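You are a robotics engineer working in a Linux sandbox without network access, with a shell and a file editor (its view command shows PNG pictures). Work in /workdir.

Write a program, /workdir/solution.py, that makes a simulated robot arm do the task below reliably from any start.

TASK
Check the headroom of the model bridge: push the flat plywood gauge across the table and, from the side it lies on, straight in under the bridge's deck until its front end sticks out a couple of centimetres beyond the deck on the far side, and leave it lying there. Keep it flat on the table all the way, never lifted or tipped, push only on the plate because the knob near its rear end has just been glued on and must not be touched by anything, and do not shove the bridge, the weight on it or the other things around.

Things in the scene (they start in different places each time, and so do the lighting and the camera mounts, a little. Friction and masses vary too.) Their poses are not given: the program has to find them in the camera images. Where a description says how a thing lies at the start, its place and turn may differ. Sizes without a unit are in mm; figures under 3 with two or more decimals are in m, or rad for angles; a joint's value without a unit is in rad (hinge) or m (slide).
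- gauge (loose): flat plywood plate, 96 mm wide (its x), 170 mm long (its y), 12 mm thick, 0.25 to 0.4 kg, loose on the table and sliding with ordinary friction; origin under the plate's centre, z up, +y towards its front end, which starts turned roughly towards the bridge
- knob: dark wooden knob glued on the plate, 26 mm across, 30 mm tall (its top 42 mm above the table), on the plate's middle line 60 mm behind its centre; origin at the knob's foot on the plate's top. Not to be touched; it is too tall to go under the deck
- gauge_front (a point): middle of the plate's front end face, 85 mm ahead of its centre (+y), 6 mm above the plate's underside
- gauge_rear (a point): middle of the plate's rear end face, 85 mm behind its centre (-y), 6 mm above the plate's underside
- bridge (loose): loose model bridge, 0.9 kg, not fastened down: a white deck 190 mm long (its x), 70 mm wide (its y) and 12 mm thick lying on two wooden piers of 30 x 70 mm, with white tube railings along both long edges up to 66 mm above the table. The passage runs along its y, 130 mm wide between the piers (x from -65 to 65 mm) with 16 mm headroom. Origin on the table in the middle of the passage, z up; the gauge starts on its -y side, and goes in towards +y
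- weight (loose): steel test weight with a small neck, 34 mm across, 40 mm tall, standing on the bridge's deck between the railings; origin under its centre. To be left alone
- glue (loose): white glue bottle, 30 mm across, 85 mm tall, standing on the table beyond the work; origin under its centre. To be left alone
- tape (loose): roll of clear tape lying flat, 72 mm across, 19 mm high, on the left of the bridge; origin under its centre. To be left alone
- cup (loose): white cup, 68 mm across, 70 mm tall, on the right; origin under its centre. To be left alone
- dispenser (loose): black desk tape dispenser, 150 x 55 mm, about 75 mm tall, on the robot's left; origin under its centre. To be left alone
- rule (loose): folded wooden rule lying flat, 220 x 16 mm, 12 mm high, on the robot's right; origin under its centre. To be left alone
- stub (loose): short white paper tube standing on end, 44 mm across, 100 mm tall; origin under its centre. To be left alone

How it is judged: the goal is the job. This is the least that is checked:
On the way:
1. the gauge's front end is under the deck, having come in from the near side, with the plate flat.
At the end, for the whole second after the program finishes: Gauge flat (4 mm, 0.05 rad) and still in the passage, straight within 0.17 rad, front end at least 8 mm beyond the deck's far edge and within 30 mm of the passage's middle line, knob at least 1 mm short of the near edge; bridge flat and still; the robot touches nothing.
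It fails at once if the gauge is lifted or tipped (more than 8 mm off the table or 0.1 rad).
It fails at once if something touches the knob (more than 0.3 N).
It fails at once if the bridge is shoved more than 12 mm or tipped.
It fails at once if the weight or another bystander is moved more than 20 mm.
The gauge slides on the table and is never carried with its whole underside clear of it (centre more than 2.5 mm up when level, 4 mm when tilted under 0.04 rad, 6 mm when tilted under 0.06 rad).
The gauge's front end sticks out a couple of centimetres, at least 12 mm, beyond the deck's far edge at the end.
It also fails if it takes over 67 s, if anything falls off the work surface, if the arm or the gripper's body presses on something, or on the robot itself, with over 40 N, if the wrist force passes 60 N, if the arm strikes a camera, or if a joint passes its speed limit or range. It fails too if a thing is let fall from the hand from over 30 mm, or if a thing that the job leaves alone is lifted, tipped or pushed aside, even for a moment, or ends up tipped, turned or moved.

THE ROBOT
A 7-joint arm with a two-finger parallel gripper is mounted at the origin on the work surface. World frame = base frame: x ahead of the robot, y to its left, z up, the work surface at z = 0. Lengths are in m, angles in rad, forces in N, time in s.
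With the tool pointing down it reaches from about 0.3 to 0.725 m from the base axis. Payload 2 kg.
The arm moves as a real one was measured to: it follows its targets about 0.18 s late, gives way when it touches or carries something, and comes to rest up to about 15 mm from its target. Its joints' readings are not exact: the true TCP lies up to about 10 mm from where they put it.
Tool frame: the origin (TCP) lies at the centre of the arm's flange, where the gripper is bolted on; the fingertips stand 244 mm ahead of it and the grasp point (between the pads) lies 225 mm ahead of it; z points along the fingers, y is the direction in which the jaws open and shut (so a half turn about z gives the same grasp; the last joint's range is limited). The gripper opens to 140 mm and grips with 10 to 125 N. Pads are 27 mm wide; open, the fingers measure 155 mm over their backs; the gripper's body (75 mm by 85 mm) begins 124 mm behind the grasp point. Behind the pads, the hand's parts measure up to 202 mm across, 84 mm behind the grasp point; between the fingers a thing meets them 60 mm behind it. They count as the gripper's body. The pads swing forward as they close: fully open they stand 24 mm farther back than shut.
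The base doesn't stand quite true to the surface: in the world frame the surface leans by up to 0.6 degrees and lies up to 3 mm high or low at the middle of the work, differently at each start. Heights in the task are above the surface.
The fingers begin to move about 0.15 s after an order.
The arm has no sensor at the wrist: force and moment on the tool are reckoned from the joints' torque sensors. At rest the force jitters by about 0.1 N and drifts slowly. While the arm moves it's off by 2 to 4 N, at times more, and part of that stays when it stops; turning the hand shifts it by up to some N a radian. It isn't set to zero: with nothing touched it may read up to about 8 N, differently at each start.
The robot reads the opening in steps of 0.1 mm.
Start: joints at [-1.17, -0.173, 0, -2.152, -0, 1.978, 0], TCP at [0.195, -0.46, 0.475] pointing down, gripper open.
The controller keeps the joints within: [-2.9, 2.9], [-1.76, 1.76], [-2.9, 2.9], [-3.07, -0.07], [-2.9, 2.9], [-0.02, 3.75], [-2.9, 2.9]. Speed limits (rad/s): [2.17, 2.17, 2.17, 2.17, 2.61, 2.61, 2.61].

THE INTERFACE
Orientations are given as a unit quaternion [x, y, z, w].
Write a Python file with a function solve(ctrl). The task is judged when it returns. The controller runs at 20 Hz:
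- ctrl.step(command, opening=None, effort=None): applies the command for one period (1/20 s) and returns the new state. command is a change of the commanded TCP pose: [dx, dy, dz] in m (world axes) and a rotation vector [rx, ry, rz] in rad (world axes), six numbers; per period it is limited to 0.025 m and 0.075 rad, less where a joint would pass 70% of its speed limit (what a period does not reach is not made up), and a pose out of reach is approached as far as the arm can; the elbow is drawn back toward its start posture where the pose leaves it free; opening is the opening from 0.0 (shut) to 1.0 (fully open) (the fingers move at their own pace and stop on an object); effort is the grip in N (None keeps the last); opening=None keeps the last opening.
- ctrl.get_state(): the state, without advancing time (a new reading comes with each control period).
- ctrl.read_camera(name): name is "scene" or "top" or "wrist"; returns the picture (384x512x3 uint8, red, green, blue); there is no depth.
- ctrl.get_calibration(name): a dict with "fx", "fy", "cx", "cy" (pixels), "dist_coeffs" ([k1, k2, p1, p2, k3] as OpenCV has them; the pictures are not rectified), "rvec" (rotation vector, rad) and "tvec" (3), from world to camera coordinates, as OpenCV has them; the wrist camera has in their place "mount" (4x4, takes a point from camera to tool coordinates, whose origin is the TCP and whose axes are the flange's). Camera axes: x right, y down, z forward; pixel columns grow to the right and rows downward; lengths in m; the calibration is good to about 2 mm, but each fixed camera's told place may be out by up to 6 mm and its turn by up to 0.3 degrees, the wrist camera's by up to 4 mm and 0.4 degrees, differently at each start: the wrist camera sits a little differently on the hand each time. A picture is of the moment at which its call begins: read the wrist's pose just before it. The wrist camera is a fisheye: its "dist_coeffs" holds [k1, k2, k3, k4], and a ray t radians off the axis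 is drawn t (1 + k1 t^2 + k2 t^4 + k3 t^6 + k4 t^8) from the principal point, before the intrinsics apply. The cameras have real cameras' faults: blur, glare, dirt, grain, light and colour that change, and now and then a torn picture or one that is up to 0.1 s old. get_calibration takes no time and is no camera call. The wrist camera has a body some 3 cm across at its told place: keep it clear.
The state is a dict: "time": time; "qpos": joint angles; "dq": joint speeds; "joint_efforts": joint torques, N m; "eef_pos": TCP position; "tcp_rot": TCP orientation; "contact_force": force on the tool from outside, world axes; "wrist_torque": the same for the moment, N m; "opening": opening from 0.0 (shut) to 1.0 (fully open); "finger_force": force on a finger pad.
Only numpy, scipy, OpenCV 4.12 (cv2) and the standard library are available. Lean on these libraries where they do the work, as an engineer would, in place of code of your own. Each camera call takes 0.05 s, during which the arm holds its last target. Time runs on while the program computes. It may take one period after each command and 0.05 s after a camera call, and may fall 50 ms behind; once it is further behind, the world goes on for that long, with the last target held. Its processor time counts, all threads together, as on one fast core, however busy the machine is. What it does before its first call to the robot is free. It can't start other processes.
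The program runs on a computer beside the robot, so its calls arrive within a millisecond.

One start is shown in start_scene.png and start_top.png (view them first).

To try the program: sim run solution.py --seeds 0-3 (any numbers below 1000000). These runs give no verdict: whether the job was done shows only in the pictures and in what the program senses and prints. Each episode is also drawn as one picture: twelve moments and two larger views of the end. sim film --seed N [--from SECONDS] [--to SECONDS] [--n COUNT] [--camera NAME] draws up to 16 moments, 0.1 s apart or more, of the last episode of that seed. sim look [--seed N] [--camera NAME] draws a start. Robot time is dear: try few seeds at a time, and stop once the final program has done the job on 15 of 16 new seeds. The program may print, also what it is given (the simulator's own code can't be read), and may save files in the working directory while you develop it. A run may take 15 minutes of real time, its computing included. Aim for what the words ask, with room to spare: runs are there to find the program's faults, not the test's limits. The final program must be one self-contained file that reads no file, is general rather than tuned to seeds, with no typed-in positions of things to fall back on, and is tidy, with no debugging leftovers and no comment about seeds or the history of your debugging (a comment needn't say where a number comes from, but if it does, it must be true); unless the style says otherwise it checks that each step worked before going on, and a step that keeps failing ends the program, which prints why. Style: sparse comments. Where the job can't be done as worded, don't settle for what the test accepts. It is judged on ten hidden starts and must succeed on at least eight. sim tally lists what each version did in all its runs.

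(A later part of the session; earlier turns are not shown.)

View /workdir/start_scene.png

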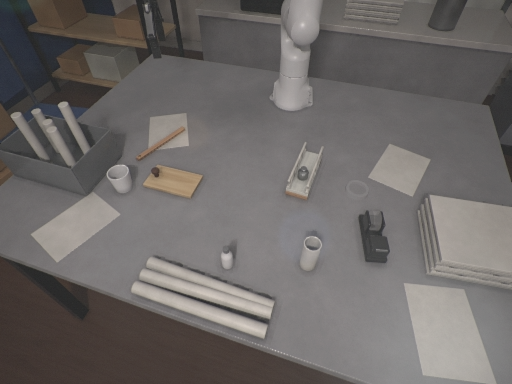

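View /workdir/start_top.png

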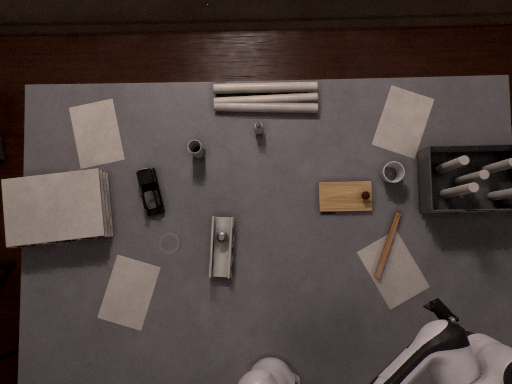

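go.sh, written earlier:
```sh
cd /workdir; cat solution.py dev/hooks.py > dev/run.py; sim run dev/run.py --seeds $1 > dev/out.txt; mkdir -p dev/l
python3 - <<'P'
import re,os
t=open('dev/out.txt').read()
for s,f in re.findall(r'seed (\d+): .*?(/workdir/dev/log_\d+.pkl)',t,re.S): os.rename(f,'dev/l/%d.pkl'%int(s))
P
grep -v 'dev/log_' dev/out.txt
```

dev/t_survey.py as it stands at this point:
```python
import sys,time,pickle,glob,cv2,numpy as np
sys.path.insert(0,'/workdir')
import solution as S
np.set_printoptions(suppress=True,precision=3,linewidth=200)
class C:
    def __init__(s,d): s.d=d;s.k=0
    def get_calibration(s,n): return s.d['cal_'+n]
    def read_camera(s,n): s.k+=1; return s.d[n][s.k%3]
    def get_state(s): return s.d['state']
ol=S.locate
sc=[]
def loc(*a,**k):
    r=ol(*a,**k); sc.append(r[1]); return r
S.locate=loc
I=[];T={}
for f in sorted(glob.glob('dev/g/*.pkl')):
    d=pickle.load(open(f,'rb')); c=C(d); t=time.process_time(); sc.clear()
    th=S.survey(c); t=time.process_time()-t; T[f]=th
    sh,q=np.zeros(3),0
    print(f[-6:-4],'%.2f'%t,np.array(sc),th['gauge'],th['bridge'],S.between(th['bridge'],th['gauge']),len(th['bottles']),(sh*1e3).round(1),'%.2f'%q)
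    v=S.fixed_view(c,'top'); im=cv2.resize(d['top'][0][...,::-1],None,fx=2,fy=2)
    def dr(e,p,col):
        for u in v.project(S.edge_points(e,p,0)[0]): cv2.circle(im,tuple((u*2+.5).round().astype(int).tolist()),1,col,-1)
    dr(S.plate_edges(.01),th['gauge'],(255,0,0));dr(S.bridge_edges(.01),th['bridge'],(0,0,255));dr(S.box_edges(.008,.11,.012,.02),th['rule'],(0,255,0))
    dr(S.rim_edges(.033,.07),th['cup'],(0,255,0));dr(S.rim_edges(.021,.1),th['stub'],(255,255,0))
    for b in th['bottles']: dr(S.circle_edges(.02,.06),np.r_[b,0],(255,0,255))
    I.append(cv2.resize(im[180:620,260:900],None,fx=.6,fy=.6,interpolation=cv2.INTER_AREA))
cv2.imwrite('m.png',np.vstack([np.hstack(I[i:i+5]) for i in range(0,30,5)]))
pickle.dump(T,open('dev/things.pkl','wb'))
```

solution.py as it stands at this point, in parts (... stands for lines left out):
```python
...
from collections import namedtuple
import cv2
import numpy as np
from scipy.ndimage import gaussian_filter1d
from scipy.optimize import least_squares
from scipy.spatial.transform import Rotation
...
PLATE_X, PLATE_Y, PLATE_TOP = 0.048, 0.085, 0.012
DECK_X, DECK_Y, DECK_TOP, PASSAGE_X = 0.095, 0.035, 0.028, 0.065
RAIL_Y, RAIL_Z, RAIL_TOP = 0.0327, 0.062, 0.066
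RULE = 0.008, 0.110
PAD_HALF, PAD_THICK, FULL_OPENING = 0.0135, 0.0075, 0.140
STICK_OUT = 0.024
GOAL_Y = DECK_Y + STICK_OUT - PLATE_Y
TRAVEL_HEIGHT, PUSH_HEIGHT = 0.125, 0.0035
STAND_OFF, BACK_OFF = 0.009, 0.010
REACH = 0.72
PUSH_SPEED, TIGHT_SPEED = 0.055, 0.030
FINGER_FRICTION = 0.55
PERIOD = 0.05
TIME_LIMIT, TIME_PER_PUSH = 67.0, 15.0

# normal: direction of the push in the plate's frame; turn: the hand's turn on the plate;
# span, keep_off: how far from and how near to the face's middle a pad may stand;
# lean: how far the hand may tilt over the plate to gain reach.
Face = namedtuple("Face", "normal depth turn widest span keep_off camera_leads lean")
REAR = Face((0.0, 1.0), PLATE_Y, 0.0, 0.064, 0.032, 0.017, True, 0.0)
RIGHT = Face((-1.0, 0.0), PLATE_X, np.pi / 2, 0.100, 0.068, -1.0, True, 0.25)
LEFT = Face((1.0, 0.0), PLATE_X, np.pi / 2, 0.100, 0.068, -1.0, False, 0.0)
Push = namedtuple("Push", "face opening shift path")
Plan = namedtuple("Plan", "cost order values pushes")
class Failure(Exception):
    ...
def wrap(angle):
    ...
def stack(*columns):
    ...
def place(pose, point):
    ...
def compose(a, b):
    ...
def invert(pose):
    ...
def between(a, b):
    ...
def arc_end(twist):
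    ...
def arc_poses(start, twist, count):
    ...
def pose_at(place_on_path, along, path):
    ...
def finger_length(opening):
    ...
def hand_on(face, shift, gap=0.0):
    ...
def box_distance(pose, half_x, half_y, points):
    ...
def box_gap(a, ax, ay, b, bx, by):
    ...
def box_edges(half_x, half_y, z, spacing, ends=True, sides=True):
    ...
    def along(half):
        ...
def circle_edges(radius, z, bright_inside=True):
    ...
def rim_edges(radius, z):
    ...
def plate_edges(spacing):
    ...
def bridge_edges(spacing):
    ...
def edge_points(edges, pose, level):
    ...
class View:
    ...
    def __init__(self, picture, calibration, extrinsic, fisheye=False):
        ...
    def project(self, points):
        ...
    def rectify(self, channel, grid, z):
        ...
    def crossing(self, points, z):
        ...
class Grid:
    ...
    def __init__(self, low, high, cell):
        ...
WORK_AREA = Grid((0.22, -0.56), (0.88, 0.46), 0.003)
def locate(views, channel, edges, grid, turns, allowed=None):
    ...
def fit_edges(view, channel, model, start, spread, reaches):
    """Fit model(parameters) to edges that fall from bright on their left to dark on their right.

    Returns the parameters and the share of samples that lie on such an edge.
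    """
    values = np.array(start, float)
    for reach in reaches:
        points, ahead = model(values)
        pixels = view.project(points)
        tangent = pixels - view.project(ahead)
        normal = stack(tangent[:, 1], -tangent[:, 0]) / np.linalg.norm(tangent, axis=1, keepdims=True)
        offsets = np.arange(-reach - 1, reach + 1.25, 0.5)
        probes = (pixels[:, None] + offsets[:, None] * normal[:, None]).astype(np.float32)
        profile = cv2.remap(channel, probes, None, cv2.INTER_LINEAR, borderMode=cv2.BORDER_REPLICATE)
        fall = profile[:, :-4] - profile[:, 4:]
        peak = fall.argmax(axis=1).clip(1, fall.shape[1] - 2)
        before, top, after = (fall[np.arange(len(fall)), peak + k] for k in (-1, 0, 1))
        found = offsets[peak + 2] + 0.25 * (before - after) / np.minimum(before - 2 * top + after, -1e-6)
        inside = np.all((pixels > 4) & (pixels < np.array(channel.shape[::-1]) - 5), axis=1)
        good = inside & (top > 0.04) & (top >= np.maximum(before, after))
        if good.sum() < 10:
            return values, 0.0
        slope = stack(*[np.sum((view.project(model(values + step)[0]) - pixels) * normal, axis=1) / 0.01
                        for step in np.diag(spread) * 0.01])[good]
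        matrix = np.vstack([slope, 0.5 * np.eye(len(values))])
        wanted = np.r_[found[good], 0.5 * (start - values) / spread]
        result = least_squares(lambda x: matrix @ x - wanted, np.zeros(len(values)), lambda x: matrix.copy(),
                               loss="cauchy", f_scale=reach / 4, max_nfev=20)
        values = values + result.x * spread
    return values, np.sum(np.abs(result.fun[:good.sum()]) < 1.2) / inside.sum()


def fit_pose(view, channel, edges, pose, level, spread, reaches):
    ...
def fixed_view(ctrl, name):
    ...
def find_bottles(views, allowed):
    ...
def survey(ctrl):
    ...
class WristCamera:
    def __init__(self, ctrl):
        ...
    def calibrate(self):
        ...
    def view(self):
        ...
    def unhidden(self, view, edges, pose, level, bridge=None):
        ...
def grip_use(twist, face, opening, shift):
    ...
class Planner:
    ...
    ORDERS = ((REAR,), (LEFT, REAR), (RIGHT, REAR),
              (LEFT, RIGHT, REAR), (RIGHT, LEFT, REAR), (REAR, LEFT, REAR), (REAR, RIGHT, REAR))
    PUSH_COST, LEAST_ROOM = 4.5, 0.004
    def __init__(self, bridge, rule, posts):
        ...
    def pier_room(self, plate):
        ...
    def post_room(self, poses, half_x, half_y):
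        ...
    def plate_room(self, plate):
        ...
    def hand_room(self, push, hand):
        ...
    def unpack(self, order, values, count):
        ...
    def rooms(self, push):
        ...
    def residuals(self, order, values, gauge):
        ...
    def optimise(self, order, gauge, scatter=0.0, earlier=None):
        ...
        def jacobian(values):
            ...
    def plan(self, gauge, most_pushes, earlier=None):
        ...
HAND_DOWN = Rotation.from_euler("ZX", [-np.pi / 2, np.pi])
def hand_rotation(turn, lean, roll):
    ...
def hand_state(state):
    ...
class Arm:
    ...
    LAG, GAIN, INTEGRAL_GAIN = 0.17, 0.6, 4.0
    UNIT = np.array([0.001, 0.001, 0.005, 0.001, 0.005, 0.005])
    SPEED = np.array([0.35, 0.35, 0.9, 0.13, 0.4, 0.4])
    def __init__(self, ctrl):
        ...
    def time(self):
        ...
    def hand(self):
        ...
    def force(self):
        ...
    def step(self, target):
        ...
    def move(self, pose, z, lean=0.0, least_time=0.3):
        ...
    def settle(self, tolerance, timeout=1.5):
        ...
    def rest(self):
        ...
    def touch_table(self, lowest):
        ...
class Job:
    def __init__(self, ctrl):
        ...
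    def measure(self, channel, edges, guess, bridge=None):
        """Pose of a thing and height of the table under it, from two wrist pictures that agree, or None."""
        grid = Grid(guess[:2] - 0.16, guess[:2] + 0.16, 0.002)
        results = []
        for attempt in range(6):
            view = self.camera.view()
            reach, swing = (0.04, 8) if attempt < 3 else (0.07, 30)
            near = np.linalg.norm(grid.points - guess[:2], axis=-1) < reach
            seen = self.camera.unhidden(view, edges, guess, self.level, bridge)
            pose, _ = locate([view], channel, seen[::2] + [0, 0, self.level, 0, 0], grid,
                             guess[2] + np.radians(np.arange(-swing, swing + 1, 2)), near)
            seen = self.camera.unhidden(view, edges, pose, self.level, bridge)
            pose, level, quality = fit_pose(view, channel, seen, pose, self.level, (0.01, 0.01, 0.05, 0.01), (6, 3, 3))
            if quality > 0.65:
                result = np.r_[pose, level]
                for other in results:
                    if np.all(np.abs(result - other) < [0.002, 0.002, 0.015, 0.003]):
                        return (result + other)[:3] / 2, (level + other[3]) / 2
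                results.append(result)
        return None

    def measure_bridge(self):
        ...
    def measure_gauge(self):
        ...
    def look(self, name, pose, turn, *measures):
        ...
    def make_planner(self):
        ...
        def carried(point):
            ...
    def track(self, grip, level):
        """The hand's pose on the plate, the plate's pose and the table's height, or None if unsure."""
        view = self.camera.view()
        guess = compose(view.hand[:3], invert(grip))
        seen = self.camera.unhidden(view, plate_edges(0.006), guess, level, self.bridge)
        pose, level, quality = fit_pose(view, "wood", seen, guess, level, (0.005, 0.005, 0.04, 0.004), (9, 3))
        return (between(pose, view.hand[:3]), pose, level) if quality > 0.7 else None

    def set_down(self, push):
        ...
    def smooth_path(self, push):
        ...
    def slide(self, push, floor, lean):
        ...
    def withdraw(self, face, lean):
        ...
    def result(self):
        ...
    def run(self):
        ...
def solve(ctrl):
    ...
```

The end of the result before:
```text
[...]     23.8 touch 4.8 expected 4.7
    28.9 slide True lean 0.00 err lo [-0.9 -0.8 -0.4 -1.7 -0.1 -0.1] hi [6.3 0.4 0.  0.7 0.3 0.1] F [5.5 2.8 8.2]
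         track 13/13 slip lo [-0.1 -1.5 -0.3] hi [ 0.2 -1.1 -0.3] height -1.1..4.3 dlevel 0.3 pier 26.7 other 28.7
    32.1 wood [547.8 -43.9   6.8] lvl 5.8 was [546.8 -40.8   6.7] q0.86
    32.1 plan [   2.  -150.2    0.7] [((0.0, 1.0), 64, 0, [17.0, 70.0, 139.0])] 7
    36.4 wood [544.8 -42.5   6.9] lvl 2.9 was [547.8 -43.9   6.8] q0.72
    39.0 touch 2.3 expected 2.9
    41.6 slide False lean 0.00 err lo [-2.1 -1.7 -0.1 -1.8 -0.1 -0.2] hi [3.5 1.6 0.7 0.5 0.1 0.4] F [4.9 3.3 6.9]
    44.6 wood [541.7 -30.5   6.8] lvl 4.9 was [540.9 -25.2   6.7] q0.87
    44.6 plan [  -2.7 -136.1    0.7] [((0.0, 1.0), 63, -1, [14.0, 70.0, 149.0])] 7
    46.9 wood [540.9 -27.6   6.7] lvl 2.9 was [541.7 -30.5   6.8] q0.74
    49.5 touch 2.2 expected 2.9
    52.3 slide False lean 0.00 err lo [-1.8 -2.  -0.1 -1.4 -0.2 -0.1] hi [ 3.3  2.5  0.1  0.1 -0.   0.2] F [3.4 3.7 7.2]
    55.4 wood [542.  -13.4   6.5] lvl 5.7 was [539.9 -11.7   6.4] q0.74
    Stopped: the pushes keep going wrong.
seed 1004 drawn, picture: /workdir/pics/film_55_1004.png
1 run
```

```bash
cd /workdir; cat > dev/t_tr.py <<'E'
import pickle,cv2,numpy as np,sys
sys.path.insert(0,'/workdir'); import solution as S
L=pickle.load(open('dev/l/1004.pkl','rb')); print([(round(t[0],1),round(t[2],2)) for t in L['track']])
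W=[p for p in L['pics'] if p[0]=='wrist']; r=[];q=[]
for t in (14.5,26.5,36.4,41.2):
    _,st,im,ph=min(W,key=lambda p:abs(p[1]['time']-t)); v=S.View(im,L['cal']['wrist'],np.eye(4),True)
    r.append(im[...,::-1]); q.append(cv2.cvtColor(np.clip(v.wood*200,0,255).astype(np.uint8),cv2.COLOR_GRAY2BGR)); print(np.median(im[100:300:6,100:400:6],axis=(0,1)))
cv2.imwrite('m.png',np.vstack([np.hstack(r),np.hstack(q)]))
E
python3 dev/t_tr.py
```

View /workdir/m.png

```text
[(12.7, np.float64(0.66)), (14.7, np.float64(0.68)), (15.0, np.float64(0.68)), (15.2, np.float64(0.7)), (23.8, np.float64(0.78)), (25.9, np.float64(0.73)), (26.1, np.float64(0.78)), (26.4, np.float64(0.78)), (26.6, np.float64(0.78)), (26.9, np.float64(0.78)), (27.1, np.float64(0.77)), (27.4, np.float64(0.79)), (27.6, np.float64(0.77)), (27.9, np.float64(0.8)), (28.1, np.float64(0.77)), (28.4, np.float64(0.78)), (28.6, np.float64(0.76)), (39.1, np.float64(0.74)), (41.1, np.float64(0.66)), (41.4, np.float64(0.7)), (41.6, np.float64(0.66)), (49.6, np.float64(0.59)), (51.8, np.float64(0.7)), (52.1, np.float64(0.64)), (52.3, np.float64(0.66))]
[170. 170. 157.]
[167. 168. 159.]
[170. 170. 167.]
[167.  167.5 155. ]
```

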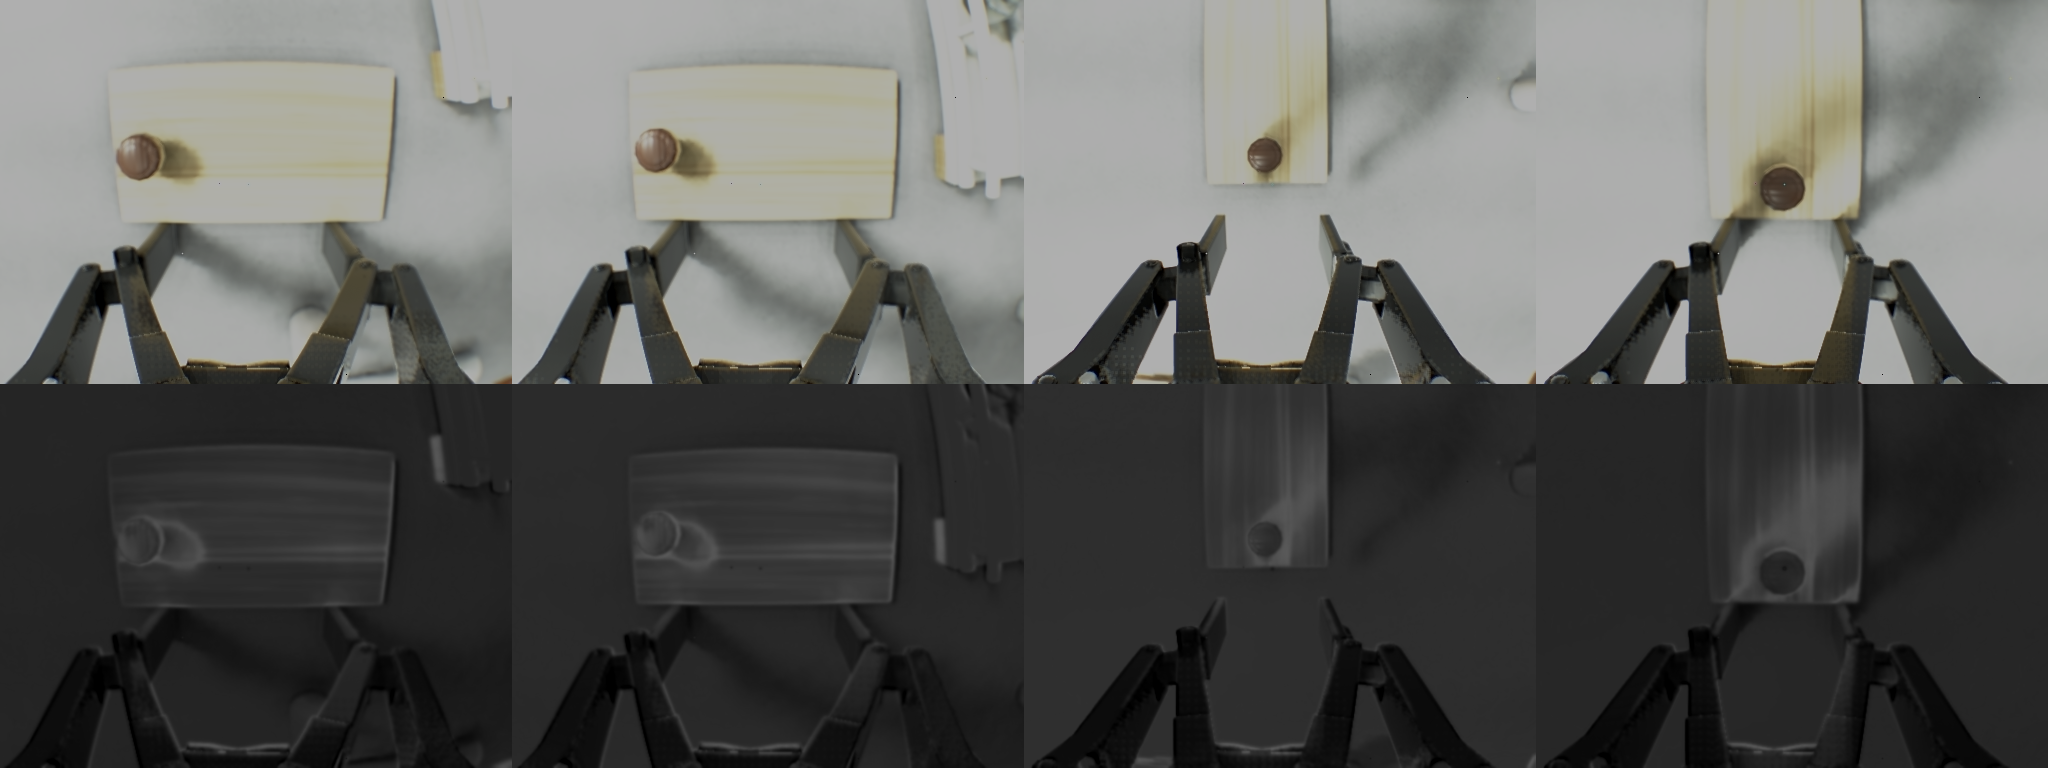

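```bash
cd /workdir; sed -i 's/good = inside & (top > 0.04)/good = inside \& (top > LEAST_CONTRAST)/; s/^PERIOD = 0.05/LEAST_CONTRAST = 0.012\nPERIOD = 0.05/' solution.py; cat > dev/t_tr2.py <<'E'
import pickle,cv2,numpy as np,sys
sys.path.insert(0,'/workdir'); import solution as S
np.set_printoptions(suppress=True,precision=2,linewidth=200)
rng=np.random.default_rng(0)
def blow(im): x=im/np.median(im[100:300,100:400]); return (215*np.tanh(x*1.6)+rng.normal(0,2,im.shape)).clip(0,255).astype('u1')
def dark(im): x=im/np.median(im[100:300,100:400]); return (35*x+rng.normal(0,7,im.shape)).clip(0,255).astype('u1')
def noise(im): return (80+rng.normal(0,8,im.shape)).clip(0,255).astype('u1')
for n in (1004,11,15,8,16):
    L=pickle.load(open('dev/l/%d.pkl'%n,'rb')); W=[p for p in L['pics'] if p[0]=='wrist' and p[3]=='slide']; st=L['steps']; T=np.array([x[0] for x in st]); tg=np.array([x[1] for x in st])
    class C:
        def get_calibration(s,n): return L['cal'][n]
        def get_state(s): return s.st
        def read_camera(s,n): return s.im
    c=C(); w=S.WristCamera(c); w.mount=L['mount']; b=L['rough']['bridge']
    for name,f,off in (('real',lambda i:i,0),('blown',blow,0),('dark',dark,0),('noise',noise,0),('slid20',lambda i:i,.02)):
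      out=[]
      for thr in (.04,.012):
        S.LEAST_CONTRAST=thr; Q=[];G=[]
        for p in W:
            c.st,c.im=p[1],f(p[2]); v=w.view(); rear=v.opening<.08
            grip=S.hand_on(S.REAR if rear else S.RIGHT,-0.007*(n==8)); g=S.compose(v.hand[:3],S.invert(grip+[off,off,0]))
            if S.between(b,g)[1]>-.1 or v.hand[3]<-1: continue
            e=w.unhidden(v,S.plate_edges(.006),g,.002); r=S.fit_pose(v,'wood',e,g,.002,(.005,.005,.04,.004),(9,3)); Q.append(r[2]); G.append(np.r_[S.between(r[0],v.hand[:3])-grip,r[1]]*[1e3,1e3,57,1e3])
        out.append('thr %.3f q %s med %s'%(thr,np.percentile(Q,[10,50,100]),np.median(G,0)))
      print(n,name.ljust(6),*out)
E
python3 dev/t_tr2.py
```

```text
1004 real   thr 0.040 q [0.45 0.7  0.8 ] med [ 0.03 -1.07 -0.29  4.19] thr 0.012 q [0.67 0.9  1.  ] med [ 0.06 -1.72 -0.12  3.13]
1004 blown  thr 0.040 q [0.21 0.28 0.46] med [-2.64 -4.27 -0.58 -0.54] thr 0.012 q [0.53 0.7  0.82] med [-0.   -1.35 -0.35  5.36]
1004 dark   thr 0.040 q [0.45 0.5  0.62] med [ 0.09 -1.39 -0.39  3.69] thr 0.012 q [0.41 0.52 0.61] med [ 0.   -1.69 -0.14  3.48]
1004 noise  thr 0.040 q [0.33 0.39 0.46] med [ 0.4  -0.55 -0.22  2.13] thr 0.012 q [0.35 0.41 0.5 ] med [ 0.25 -0.49  0.07  1.97]
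1004 slid20 thr 0.040 q [0. 0. 0.] med [20. 20.  0.  2.] thr 0.012 q [0.   0.   0.18] med [20. 20.  0.  2.]
11 real   thr 0.040 q [0.98 0.98 1.  ] med [ 2.81  0.72  0.13 -1.39] thr 0.012 q [0.98 0.98 1.  ] med [ 2.81  0.72  0.13 -1.39]
11 blown  thr 0.040 q [0.57 0.61 0.68] med [2.56 0.   0.14 1.79] thr 0.012 q [0.93 0.97 1.  ] med [2.71 0.03 0.17 1.76]
11 dark   thr 0.040 q [0.54 0.59 0.73] med [ 2.52  0.92  0.07 -1.34] thr 0.012 q [0.5  0.57 0.65] med [ 2.83  0.54  0.04 -1.21]
11 noise  thr 0.040 q [0.33 0.35 0.58] med [-0.13  0.22 -0.    2.42] thr 0.012 q [0.32 0.42 0.51] med [-0.4  -1.07 -0.53  2.94]
11 slid20 thr 0.040 q [0. 0. 0.] med [20. 20.  0.  2.] thr 0.012 q [0.   0.   0.13] med [20. 20.  0.  2.]
15 real   thr 0.040 q [0.99 1.   1.  ] med [ 3.09  0.74  0.12 -1.78] thr 0.012 q [1. 1. 1.] med [ 3.09  0.74  0.12 -1.78]
15 blown  thr 0.040 q [0.56 0.59 0.67] med [3.1  0.32 0.11 1.14] thr 0.012 q [0.93 0.96 1.  ] med [2.97 0.34 0.13 0.87]
15 dark   thr 0.040 q [0.54 0.6  0.72] med [ 3.11  0.65  0.12 -1.4 ] thr 0.012 q [0.53 0.61 0.75] med [ 3.31  0.79  0.18 -1.9 ]
15 noise  thr 0.040 q [0.33 0.38 0.47] med [0.55 0.1  0.43 1.21] thr 0.012 q [0.33 0.43 0.53] med [-0.09  0.43  0.22  2.3 ]
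15 slid20 thr 0.040 q [0. 0. 0.] med [20. 20.  0.  2.] thr 0.012 q [0. 0. 0.] med [20. 20.  0.  2.]
8 real   thr 0.040 q [1. 1. 1.] med [2.01 0.73 0.23 2.17] thr 0.012 q [1. 1. 1.] med [2.01 0.73 0.23 2.17]
8 blown  thr 0.040 q [0.55 0.57 0.71] med [1.7  0.46 0.18 4.84] thr 0.012 q [0.89 0.93 0.98] med [1.84 0.38 0.23 4.97]
8 dark   thr 0.040 q [0.5  0.59 0.75] med [1.88 0.25 0.17 2.15] thr 0.012 q [0.52 0.57 0.73] med [1.73 0.56 0.17 2.18]
8 noise  thr 0.040 q [0.33 0.39 0.5 ] med [-0.34  0.09 -0.17  1.31] thr 0.012 q [0.33 0.42 0.53] med [-0.77  1.53 -0.7   1.27]
8 slid20 thr 0.040 q [0. 0. 0.] med [20. 20.  0.  2.] thr 0.012 q [0. 0. 0.] med [20. 20.  0.  2.]
16 real   thr 0.040 q [0.77 1.   1.  ] med [ 1.29 -0.    0.15  3.97] thr 0.012 q [0.77 1.   1.  ] med [ 1.29 -0.01  0.15  3.97]
16 blown  thr 0.040 q [0.17 0.68 0.88] med [1.12 0.02 0.07 6.31] thr 0.012 q [0.67 0.84 0.98] med [ 1.28 -0.    0.15  6.51]
16 dark   thr 0.040 q [0.4  0.54 0.64] med [0.93 0.16 0.08 3.84] thr 0.012 q [0.42 0.5  0.69] med [0.7  0.74 0.24 3.4 ]
16 noise  thr 0.040 q [0.31 0.38 0.51] med [ 0.9  -0.61  0.25  2.6 ] thr 0.012 q [0.38 0.43 0.57] med [ 0.06 -0.56  0.36  2.86]
16 slid20 thr 0.040 q [0. 0. 0.] med [20. 20.  0.  2.] thr 0.012 q [0.   0.   0.22] med [20. 20.  0.  2.]
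```

```bash
cd /workdir; python3 - <<'E'
s=open('solution.py').read()
def R(a,b):
    global s
    assert a in s,a
    s=s.replace(a,b)
a=s.index('        tangent = pixels - view.project(ahead)'); b=s.index('        fall = profile')
s=s[:a]+'''        tangent = pixels - view.project(ahead)
        tangent /= np.linalg.norm(tangent, axis=1, keepdims=True)
        normal = stack(tangent[:, 1], -tangent[:, 0])
        offsets = np.arange(-reach - 1, reach + 1.25, 0.5)
        probes = pixels[:, None] + offsets[:, None] * normal[:, None]
        profile = np.mean([cv2.remap(channel, (probes + step * tangent[:, None]).astype(np.float32), None,
                                     cv2.INTER_LINEAR, borderMode=cv2.BORDER_REPLICATE)
                           for step in (-4, -2, 0, 2, 4)], axis=0)
'''+s[b:]
R('if quality > 0.7 else None','if quality > 0.55 else None')
R('if quality > 0.65:','if quality > 0.6:')
open('solution.py','w').write(s)
E
sed -i 's/for thr in (.04,.012)/for thr in (.012,)/' dev/t_tr2.py; python3 dev/t_tr2.py; cp dev/things.pkl dev/things_old.pkl; python3 dev/t_survey.py >/dev/null; python3 - <<'E'
import pickle,numpy as np,sys,glob,cv2
sys.path.insert(0,'/workdir'); import solution as S
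np.set_printoptions(suppress=True,precision=2,linewidth=200)
a,b=(pickle.load(open('dev/'+f,'rb')) for f in ('things.pkl','things_old.pkl'))
for k in ('gauge','bridge','rule'): print(k,np.abs([(a[f][k]-b[f][k])*[1e3,1e3,57] for f in a]).max(0))
class C:
    def __init__(s,d): s.d=d;s.k=0
    def get_calibration(s,n): return s.d['cal_'+n]
    def read_camera(s,n): s.k+=1; return s.d[n][s.k%3]
    def get_state(s): return s.d['state']
R=[]
for f in sorted(a):
    w=S.WristCamera(C(pickle.load(open(f,'rb')))); w.calibrate(); R.append((w.mount-w.calibration['mount'])[:3,3]*1e3)
R=np.array(R); print(R.mean(0),R.std(0),(R==0).all(1).sum(),R[[0,1,5,13]])
# bridge and gauge looks under worse exposure
rng=np.random.default_rng(0)
def blow(im): x=im/np.median(im[100:300,100:400]); return (215*np.tanh(x*1.6)+rng.normal(0,2,im.shape)).clip(0,255).astype('u1')
def dark(im): x=im/np.median(im[100:300,100:400]); return (35*x+rng.normal(0,7,im.shape)).clip(0,255).astype('u1')
for n in (1004,11,15,8):
    L=pickle.load(open('dev/l/%d.pkl'%n,'rb')); W=[p for p in L['pics'] if p[0]=='wrist'][3:]
    for f in (lambda i:i,blow,dark):
        class D:
            def get_calibration(s,n): return L['cal'][n]
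            def get_state(s): return s.p[1]
            def read_camera(s,n): return f(s.p[2])
        d=D(); J=S.Job.__new__(S.Job); J.camera=S.WristCamera(d); J.camera.mount=L['mount']; J.level=.005; J.bridge=L['rough']['bridge']; J.gauge=L['rough']['gauge']
        d.p=W[0]; o1=J.measure_bridge(); d.p=W[2]; o2=J.measure_gauge(); print(n,o1,o2,J.bridge*[1e3,1e3,57.3],J.gauge*[1e3,1e3,57.3],'%.1f'%(J.level*1e3))
E
```

```text
1004 real   thr 0.012 q [0.7 0.9 1. ] med [ 0.08 -1.78 -0.12  3.03]
1004 blown  thr 0.012 q [0.45 0.68 0.77] med [ 0.07 -1.02 -0.32  5.76]
1004 dark   thr 0.012 q [0.52 0.59 0.73] med [-0.14 -1.52 -0.26  3.22]
1004 noise  thr 0.012 q [0.37 0.43 0.59] med [ 0.18 -0.75 -0.62  1.75]
1004 slid20 thr 0.012 q [0.   0.   0.18] med [20. 20.  0.  2.]
11 real   thr 0.012 q [0.98 0.98 1.  ] med [ 2.81  0.68  0.13 -1.4 ]
11 blown  thr 0.012 q [1. 1. 1.] med [2.69 0.04 0.17 1.66]
11 dark   thr 0.012 q [0.66 0.71 0.84] med [ 2.77  0.62  0.12 -1.43]
11 noise  thr 0.012 q [0.39 0.45 0.57] med [-0.12  0.69 -0.16  2.09]
11 slid20 thr 0.012 q [0. 0. 0.] med [20. 20.  0.  2.]
15 real   thr 0.012 q [1. 1. 1.] med [ 3.08  0.71  0.13 -1.78]
15 blown  thr 0.012 q [0.98 1.   1.  ] med [2.95 0.33 0.11 0.84]
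15 dark   thr 0.012 q [0.71 0.76 0.91] med [ 3.03  0.78  0.08 -1.88]
15 noise  thr 0.012 q [0.37 0.45 0.55] med [ 0.03 -0.14  0.07  1.4 ]
15 slid20 thr 0.012 q [0. 0. 0.] med [20. 20.  0.  2.]
8 real   thr 0.012 q [1. 1. 1.] med [2.01 0.73 0.23 2.14]
8 blown  thr 0.012 q [0.95 0.98 1.  ] med [1.91 0.34 0.25 5.01]
8 dark   thr 0.012 q [0.61 0.71 0.79] med [1.96 0.63 0.21 2.2 ]
8 noise  thr 0.012 q [0.41 0.46 0.6 ] med [ 0.17  0.56 -0.02  2.93]
8 slid20 thr 0.012 q [0. 0. 0.] med [20. 20.  0.  2.]
16 real   thr 0.012 q [0.79 1.   1.  ] med [ 1.26 -1.33  0.15  3.98]
16 blown  thr 0.012 q [0.73 0.8  1.  ] med [ 1.34 -0.    0.15  6.52]
16 dark   thr 0.012 q [0.48 0.59 0.7 ] med [1.18 0.25 0.16 4.39]
16 noise  thr 0.012 q [0.36 0.43 0.56] med [-0.52 -0.71 -0.52  3.28]
16 slid20 thr 0.012 q [0.   0.   0.22] med [20. 20.  0.  2.]
gauge [0.85 0.7  0.46]
bridge [0.43 0.48 0.39]
rule [0.35 0.27 0.17]
[ 0.54 -1.12  2.39] [1.7  1.59 1.71] 0 [[-0.68 -3.36  2.66]
 [-1.81 -0.23  1.22]
 [ 0.56  0.45  4.76]
 [-0.48 -0.07  2.63]]
1004 True True [530.   105.11   6.05] [654.48 -49.02  -5.85] 3.0
1004 True True [530.06 105.33   6.17] [654.82 -49.11  -5.78] 6.3
1004 True True [530.03 105.3    6.08] [654.26 -49.16  -5.47] 4.2
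11 True True [514.33 236.99   5.84] [448.18  -2.45  -9.74] -1.5
11 True True [514.34 237.17   5.91] [448.48  -2.35  -9.75] 2.3
11 True True [514.33 236.99   5.87] [448.09  -2.46  -9.68] -0.8
15 True True [569.25 138.92   1.41] [ 485.35 -262.13  -23.17] -3.2
15 True True [569.21 139.08   1.36] [ 485.65 -261.98  -23.11] 1.2
15 True True [569.23 138.93   1.43] [ 485.18 -262.48  -23.25] -3.4
8 True True [651.97 224.62  24.21] [644.72 -47.27 -10.78] 2.3
8 True True [652.08 224.79  24.24] [644.99 -47.15 -10.72] 6.7
8 True True [651.97 224.62  24.18] [644.8  -47.43 -10.81] 2.9
```

```bash
cd /workdir; bash dev/go.sh 1004; python3 dev/chk.py 1004; sim run solution.py --seeds 2001-2004
```

```text
seed 1004: ran (40.93 s, 0.28 s of it while the program computed)
  peaks (forces smoothed over 0.04 s; joint_speed as a share of its limit): {'wrist_N': 6.11, 'joint_speed': 0.49}
  printed:
    mount [-1.1 -0.3  5.7]
    3.6 white [529.9 105.2   6.1] lvl 1.1 was [521.2 102.6   5.9] q0.99
    5.3 wood [654.5 -49.1  -5.8] lvl 2.9 was [654.9 -43.6  -5.9] q1.00
    5.5 plan [ 107.6 -166.5  -11.9] [((-1.0, 0.0), 100, 0, [26.0, 25.0, 56.0]), ((0.0, 1.0), 64, 0, [17.0, 70.0, 144.0])] 13
    9.7 wood [655.4 -44.3  -5.6] lvl 4.9 was [654.5 -49.1  -5.8] q1.00
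    12.7 touch 6.1 expected 4.9
    18.6 slide True lean 0.11 err lo [-0.8 -1.4 -0.1 -1.8 -0.2 -0. ] hi [6.3 0.7 0.1 1.1 0.3 0.1] F [6.8 1.9 7.7]
         track 15/15 slip lo [ 0.8 -2.1 -0.3] hi [ 1.7 -1.  -0.1] height -0.1..4.7 dlevel -0.8 pier 26.0 other 26.2
    22.1 wood [547.1 -44.9   5.8] lvl 5.4 was [545.5 -39.9   5.9] q0.99
    22.1 plan [   1.2 -151.1   -0.3] [((0.0, 1.0), 63, 0, [16.0, 70.0, 142.0])] 7
    26.4 wood [544.1 -43.6   5.9] lvl 3.2 was [547.1 -44.9   5.8] q0.97
    29.1 touch 2.2 expected 3.2
    36.4 slide True lean 0.00 err lo [-2.  -2.2 -0.1 -2.1 -0.2 -0.2] hi [3.4 1.9 0.7 0.7 0.1 0.3] F [5.3 5.3 7.2]
         track 21/21 slip lo [ 0.2 -0.1 -0.2] hi [ 0.9  0.4 -0. ] height -0.1..3.8 dlevel 1.0 pier 13.0 other 72.1
    39.4 white [530.1 105.1   6. ] lvl 1.7 was [529.9 105.2   6.1] q0.98
    39.5 wood [534.4  74.9   5.8] lvl 4.9 was [532.7  79.4   6.1] q0.90
    Done: the gauge sticks out 20 mm, +1 mm off the middle, skew -0.003 rad; the bridge is within 0.3 mm of where it was.
seed 1004 drawn, picture: /workdir/pics/film_56_1004.png
1 run
1004 moved mm: bridge 1.3(0.86) rule 0.0(1.00) rule2 0.0(0.97) cup 0.0(0.98) stub 0.6(0.95) glue 0.0(0.96)
seed 2001: ran (24.58 s, 0.08 s of it while the program computed)
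  peaks (forces smoothed over 0.04 s; joint_speed as a share of its limit): {'wrist_N': 5.89, 'joint_speed': 0.31}
  printed:
    Done: the gauge sticks out 19 mm, +1 mm off the middle, skew -0.007 rad; the bridge is within 0.6 mm of where it was.
seed 2002: ran (26.36 s, 0.16 s of it while the program computed)
  peaks (forces smoothed over 0.04 s; joint_speed as a share of its limit): {'wrist_N': 5.56, 'joint_speed': 0.4}
  printed:
    Done: the gauge sticks out 20 mm, +2 mm off the middle, skew -0.008 rad; the bridge is within 0.7 mm of where it was.
seed 2003: ran (41.15 s, 0.3 s of it while the program computed)
  peaks (forces smoothed over 0.04 s; joint_speed as a share of its limit): {'wrist_N': 8.3, 'joint_speed': 0.31}
  printed:
    Done: the gauge sticks out 21 mm, +0 mm off the middle, skew -0.007 rad; the bridge is within 0.9 mm of where it was.
seed 2004: ran (58.28 s, 1.43 s of it while the program computed)
  peaks (forces smoothed over 0.04 s; joint_speed as a share of its limit): {'wrist_N': 10.29, 'joint_speed': 0.61}
  printed:
    Done: the gauge sticks out 21 mm, -1 mm off the middle, skew -0.009 rad; the bridge is within 0.9 mm of where it was.
seed 2001 drawn, picture: /workdir/pics/film_60_2001.png
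seed 2002 drawn, picture: /workdir/pics/film_60_2002.png
seed 2003 drawn, picture: /workdir/pics/film_60_2003.png
seed 2004 drawn, picture: /workdir/pics/film_60_2004.png
4 run
```

View /workdir/pics/film_60_2004.png

```bash
cd /workdir; sim run solution.py --seeds 2005-2008 | grep -v -e printed -e drawn
```

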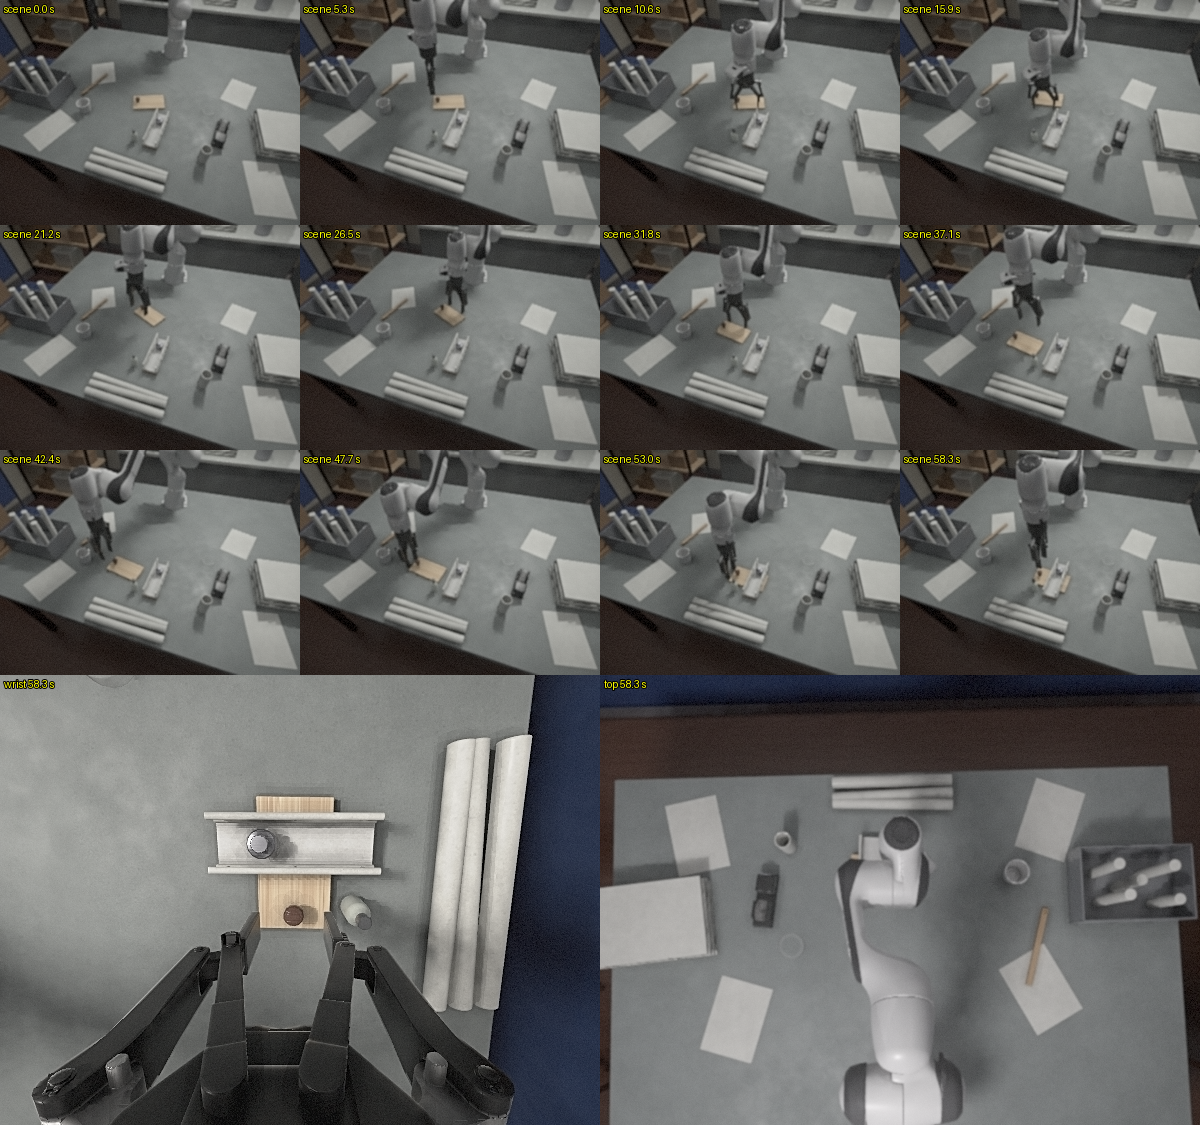

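```text
seed 2005: ran (30.03 s, 0.18 s of it while the program computed)
  peaks (forces smoothed over 0.04 s; joint_speed as a share of its limit): {'wrist_N': 7.11, 'joint_speed': 0.38}
    Done: the gauge sticks out 21 mm, +3 mm off the middle, skew -0.005 rad; the bridge is within 0.3 mm of where it was.
seed 2006: ran (25.7 s, 0.2 s of it while the program computed)
  peaks (forces smoothed over 0.04 s; joint_speed as a share of its limit): {'wrist_N': 4.86, 'joint_speed': 0.35}
    Done: the gauge sticks out 20 mm, +2 mm off the middle, skew -0.006 rad; the bridge is within 0.5 mm of where it was.
seed 2007: ran (40.74 s, 0.34 s of it while the program computed)
  peaks (forces smoothed over 0.04 s; joint_speed as a share of its limit): {'wrist_N': 9.54, 'joint_speed': 0.61}
    Done: the gauge sticks out 22 mm, +3 mm off the middle, skew -0.005 rad; the bridge is within 0.3 mm of where it was.
seed 2008: ran (28.14 s, 0.09 s of it while the program computed)
  peaks (forces smoothed over 0.04 s; joint_speed as a share of its limit): {'wrist_N': 5.96, 'joint_speed': 0.45}
    Done: the gauge sticks out 22 mm, +5 mm off the middle, skew -0.008 rad; the bridge is within 0.9 mm of where it was.
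4 run
```

```bash
cd /workdir; sim run solution.py --seeds 2009-2012 | grep -v -e printed -e drawn; sim run solution.py --seeds 2013-2016 | grep -v -e printed -e drawn
```

```text
seed 2009: ran (23.81 s, 0.21 s of it while the program computed)
  peaks (forces smoothed over 0.04 s; joint_speed as a share of its limit): {'wrist_N': 7.46, 'joint_speed': 0.33}
    Done: the gauge sticks out 20 mm, +1 mm off the middle, skew -0.004 rad; the bridge is within 0.4 mm of where it was.
seed 2010: ran (46.62 s, 0.57 s of it while the program computed)
  peaks (forces smoothed over 0.04 s; joint_speed as a share of its limit): {'wrist_N': 6.26, 'joint_speed': 0.35}
    Done: the gauge sticks out 21 mm, +0 mm off the middle, skew -0.001 rad; the bridge is within 0.5 mm of where it was.
seed 2011: ran (22.59 s, 0.19 s of it while the program computed)
  peaks (forces smoothed over 0.04 s; joint_speed as a share of its limit): {'wrist_N': 6.36, 'joint_speed': 0.4}
    Done: the gauge sticks out 21 mm, +3 mm off the middle, skew -0.007 rad; the bridge is within 0.1 mm of where it was.
seed 2012: ran (39.33 s, 0.33 s of it while the program computed)
  peaks (forces smoothed over 0.04 s; joint_speed as a share of its limit): {'wrist_N': 8.59, 'joint_speed': 0.48}
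    Done: the gauge sticks out 21 mm, +2 mm off the middle, skew -0.006 rad; the bridge is within 0.9 mm of where it was.
4 run
seed 2013: ran (42.58 s, 0.33 s of it while the program computed)
  peaks (forces smoothed over 0.04 s; joint_speed as a share of its limit): {'wrist_N': 7.44, 'joint_speed': 0.59}
    Done: the gauge sticks out 21 mm, +1 mm off the middle, skew -0.001 rad; the bridge is within 0.7 mm of where it was.
seed 2014: ran (44.41 s, 0.26 s of it while the program computed)
  peaks (forces smoothed over 0.04 s; joint_speed as a share of its limit): {'wrist_N': 5.84, 'joint_speed': 0.55}
    Done: the gauge sticks out 20 mm, +3 mm off the middle, skew -0.000 rad; the bridge is within 0.8 mm of where it was.
seed 2015: ran (31.45 s, 1.2 s of it while the program computed)
  peaks (forces smoothed over 0.04 s; joint_speed as a share of its limit): {'wrist_N': 8.08, 'joint_speed': 0.34}
    Done: the gauge sticks out 20 mm, +3 mm off the middle, skew -0.007 rad; the bridge is within 1.1 mm of where it was.
seed 2016: ran (38.75 s, 0.3 s of it while the program computed)
  peaks (forces smoothed over 0.04 s; joint_speed as a share of its limit): {'wrist_N': 7.5, 'joint_speed': 0.63}
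    Done: the gauge sticks out 21 mm, +3 mm off the middle, skew -0.007 rad; the bridge is within 0.6 mm of where it was.
4 run
```

```bash
cd /workdir; python3 - <<'E'
import cv2,glob,numpy as np
T=[]
for n in range(2001,2017):
    im=cv2.imread(glob.glob('pics/film_*_%d.png'%n)[0]); a=im[:225,:300]; b=im[450:675,900:1200]
    ga,gb=(cv2.cvtColor(x,cv2.COLOR_BGR2GRAY) for x in (a,b)); d=cv2.resize(np.dstack([gb,gb,ga])[55:190,55:255],None,fx=1.6,fy=1.6,interpolation=cv2.INTER_CUBIC)
    w=cv2.resize(im[765:955,190:410],(176,216),interpolation=cv2.INTER_AREA); t=np.hstack([w,d]); cv2.putText(t,str(n),(3,15),0,.5,(0,255,255),1); T.append(t)
cv2.imwrite('m.png',np.vstack([np.hstack(T[i:i+4]) for i in range(0,16,4)]))
E
sim film --seed 2011 --from 9 --to 20 --n 16 --camera wrist; sim tally | tail -15
```

View /workdir/m.png

```text
picture: /workdir/pics/part_1_2011.png
versions 1-1: 3 runs
version 2, dev/exp1.py: 1 runs, on seeds 1; peak wrist force 10 N, highest fall 0 mm, largest shift of a thing to be left alone 0 mm
version 3, dev/grab.py: 30 runs, on seeds 1-30; peak wrist force 0 N, highest fall 0 mm, largest shift of a thing to be left alone 0 mm
version 4, dev/run.py: 1 runs, on seeds 1; peak wrist force 12 N, highest fall 0 mm, largest shift of a thing to be left alone 0 mm
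version 5, dev/run.py: 3 runs, on seeds 2,6,14; peak wrist force 7 N, highest fall 0 mm, largest shift of a thing to be left alone 0 mm
version 6, dev/run.py: 5 runs, on seeds 3,8,10,15,20; peak wrist force 8 N, highest fall 0 mm, largest shift of a thing to be left alone 0 mm
version 7, dev/fault_run.py: 1 runs, on seeds 12; peak wrist force 10 N, highest fall 0 mm, largest shift of a thing to be left alone 0 mm
version 8, dev/run.py: 4 runs, on seeds 8,11,14,16; peak wrist force 9 N, highest fall 0 mm, largest shift of a thing to be left alone 0 mm
version 9, dev/run.py: 2 runs, on seeds 14,22; peak wrist force 8 N, highest fall 0 mm, largest shift of a thing to be left alone 0 mm
version 10, solution.py: 4 runs, on seeds 1001-1004; peak wrist force 8 N, highest fall 0 mm, largest shift of a thing to be left alone 0 mm
version 11, dev/run.py: 1 runs, on seeds 1004; peak wrist force 7 N, highest fall 0 mm, largest shift of a thing to be left alone 0 mm
version 12, dev/run.py: 1 runs, on seeds 1004; peak wrist force 6 N, highest fall 0 mm, largest shift of a thing to be left alone 0 mm
version 13, solution.py as it stands: 16 runs, on seeds 2001-2016; peak wrist force 10 N, highest fall 0 mm, largest shift of a thing to be left alone 0 mm
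```

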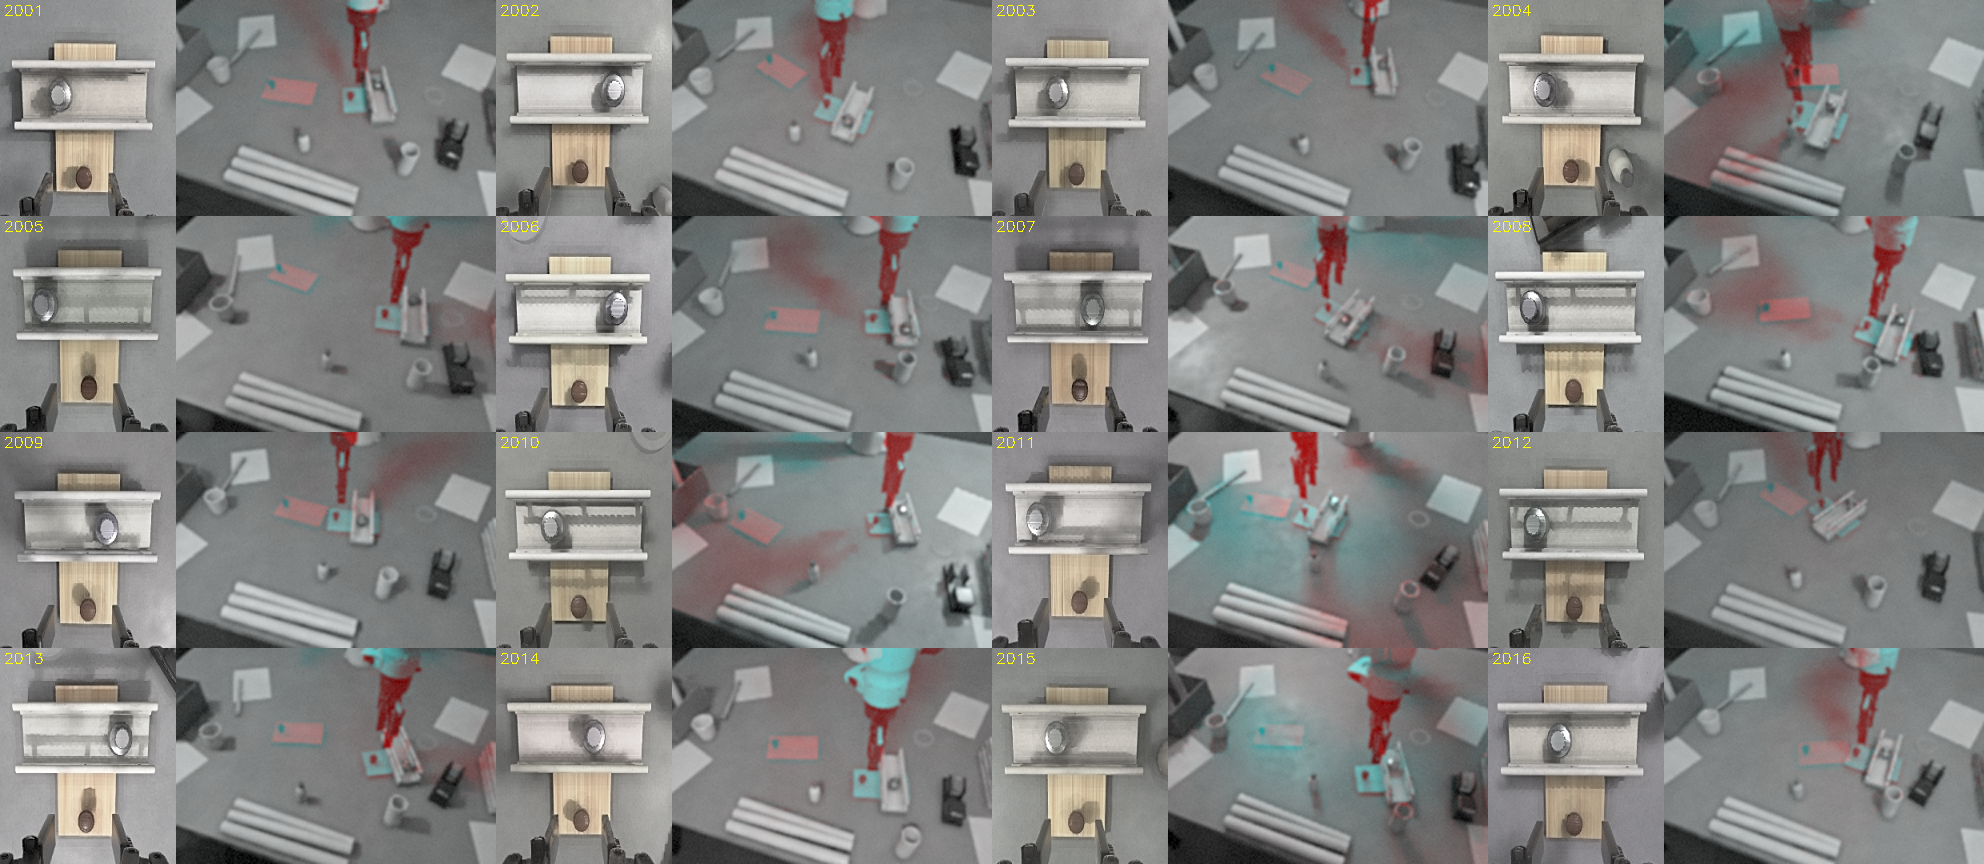

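View /workdir/pics/part_1_2011.png

```bash
cd /workdir; grep -n -i -E 'seed|open\(|pickle|debug|print\(' solution.py; grep -c '' solution.py; rm -f m.png m2.png m3.png ends.png; ls
```

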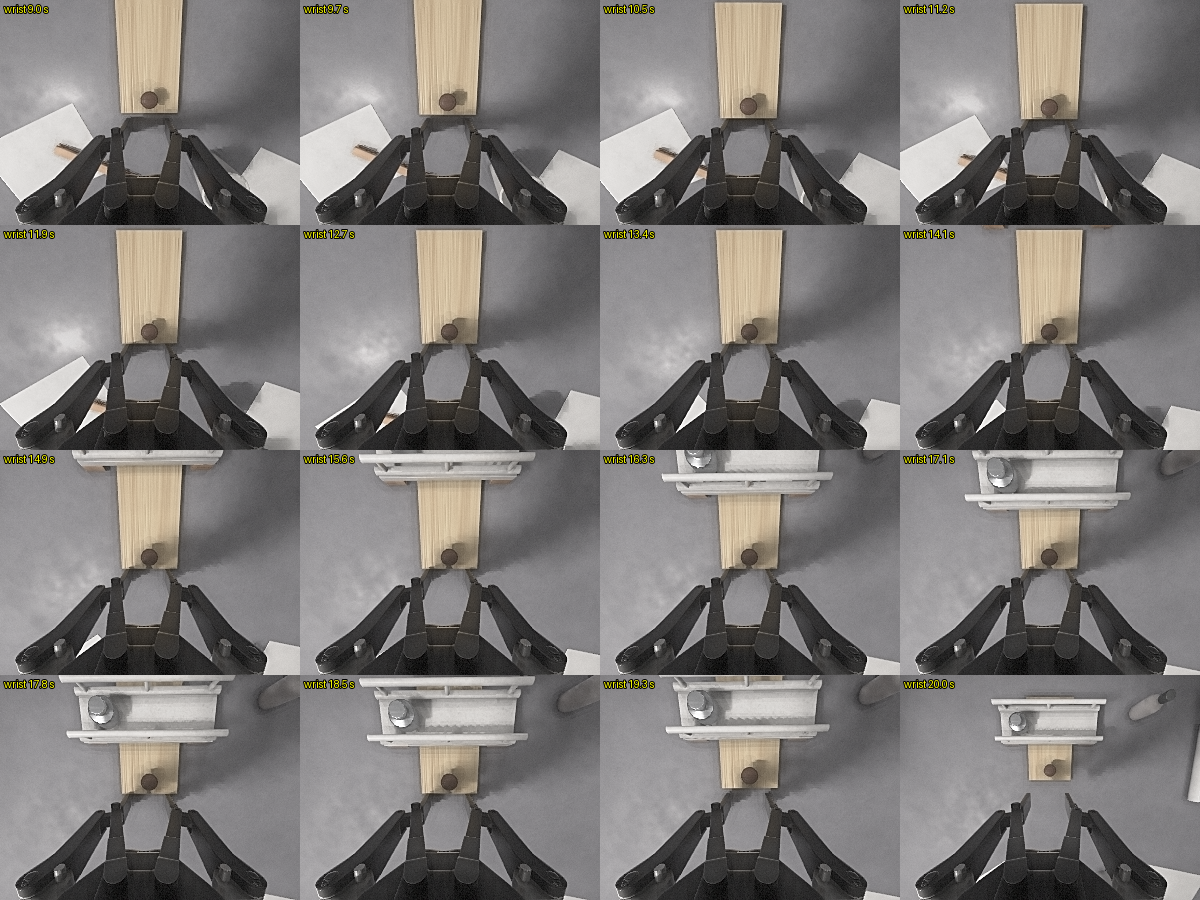

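```text
823:        print(f"Done: the gauge sticks out {out * 1e3:.0f} mm, {side * 1e3:+.0f} mm off the middle, "
831:        print(f"Stopped: {reason}.")
831
dev
pics
solution.py
start_scene.png
start_top.png
```

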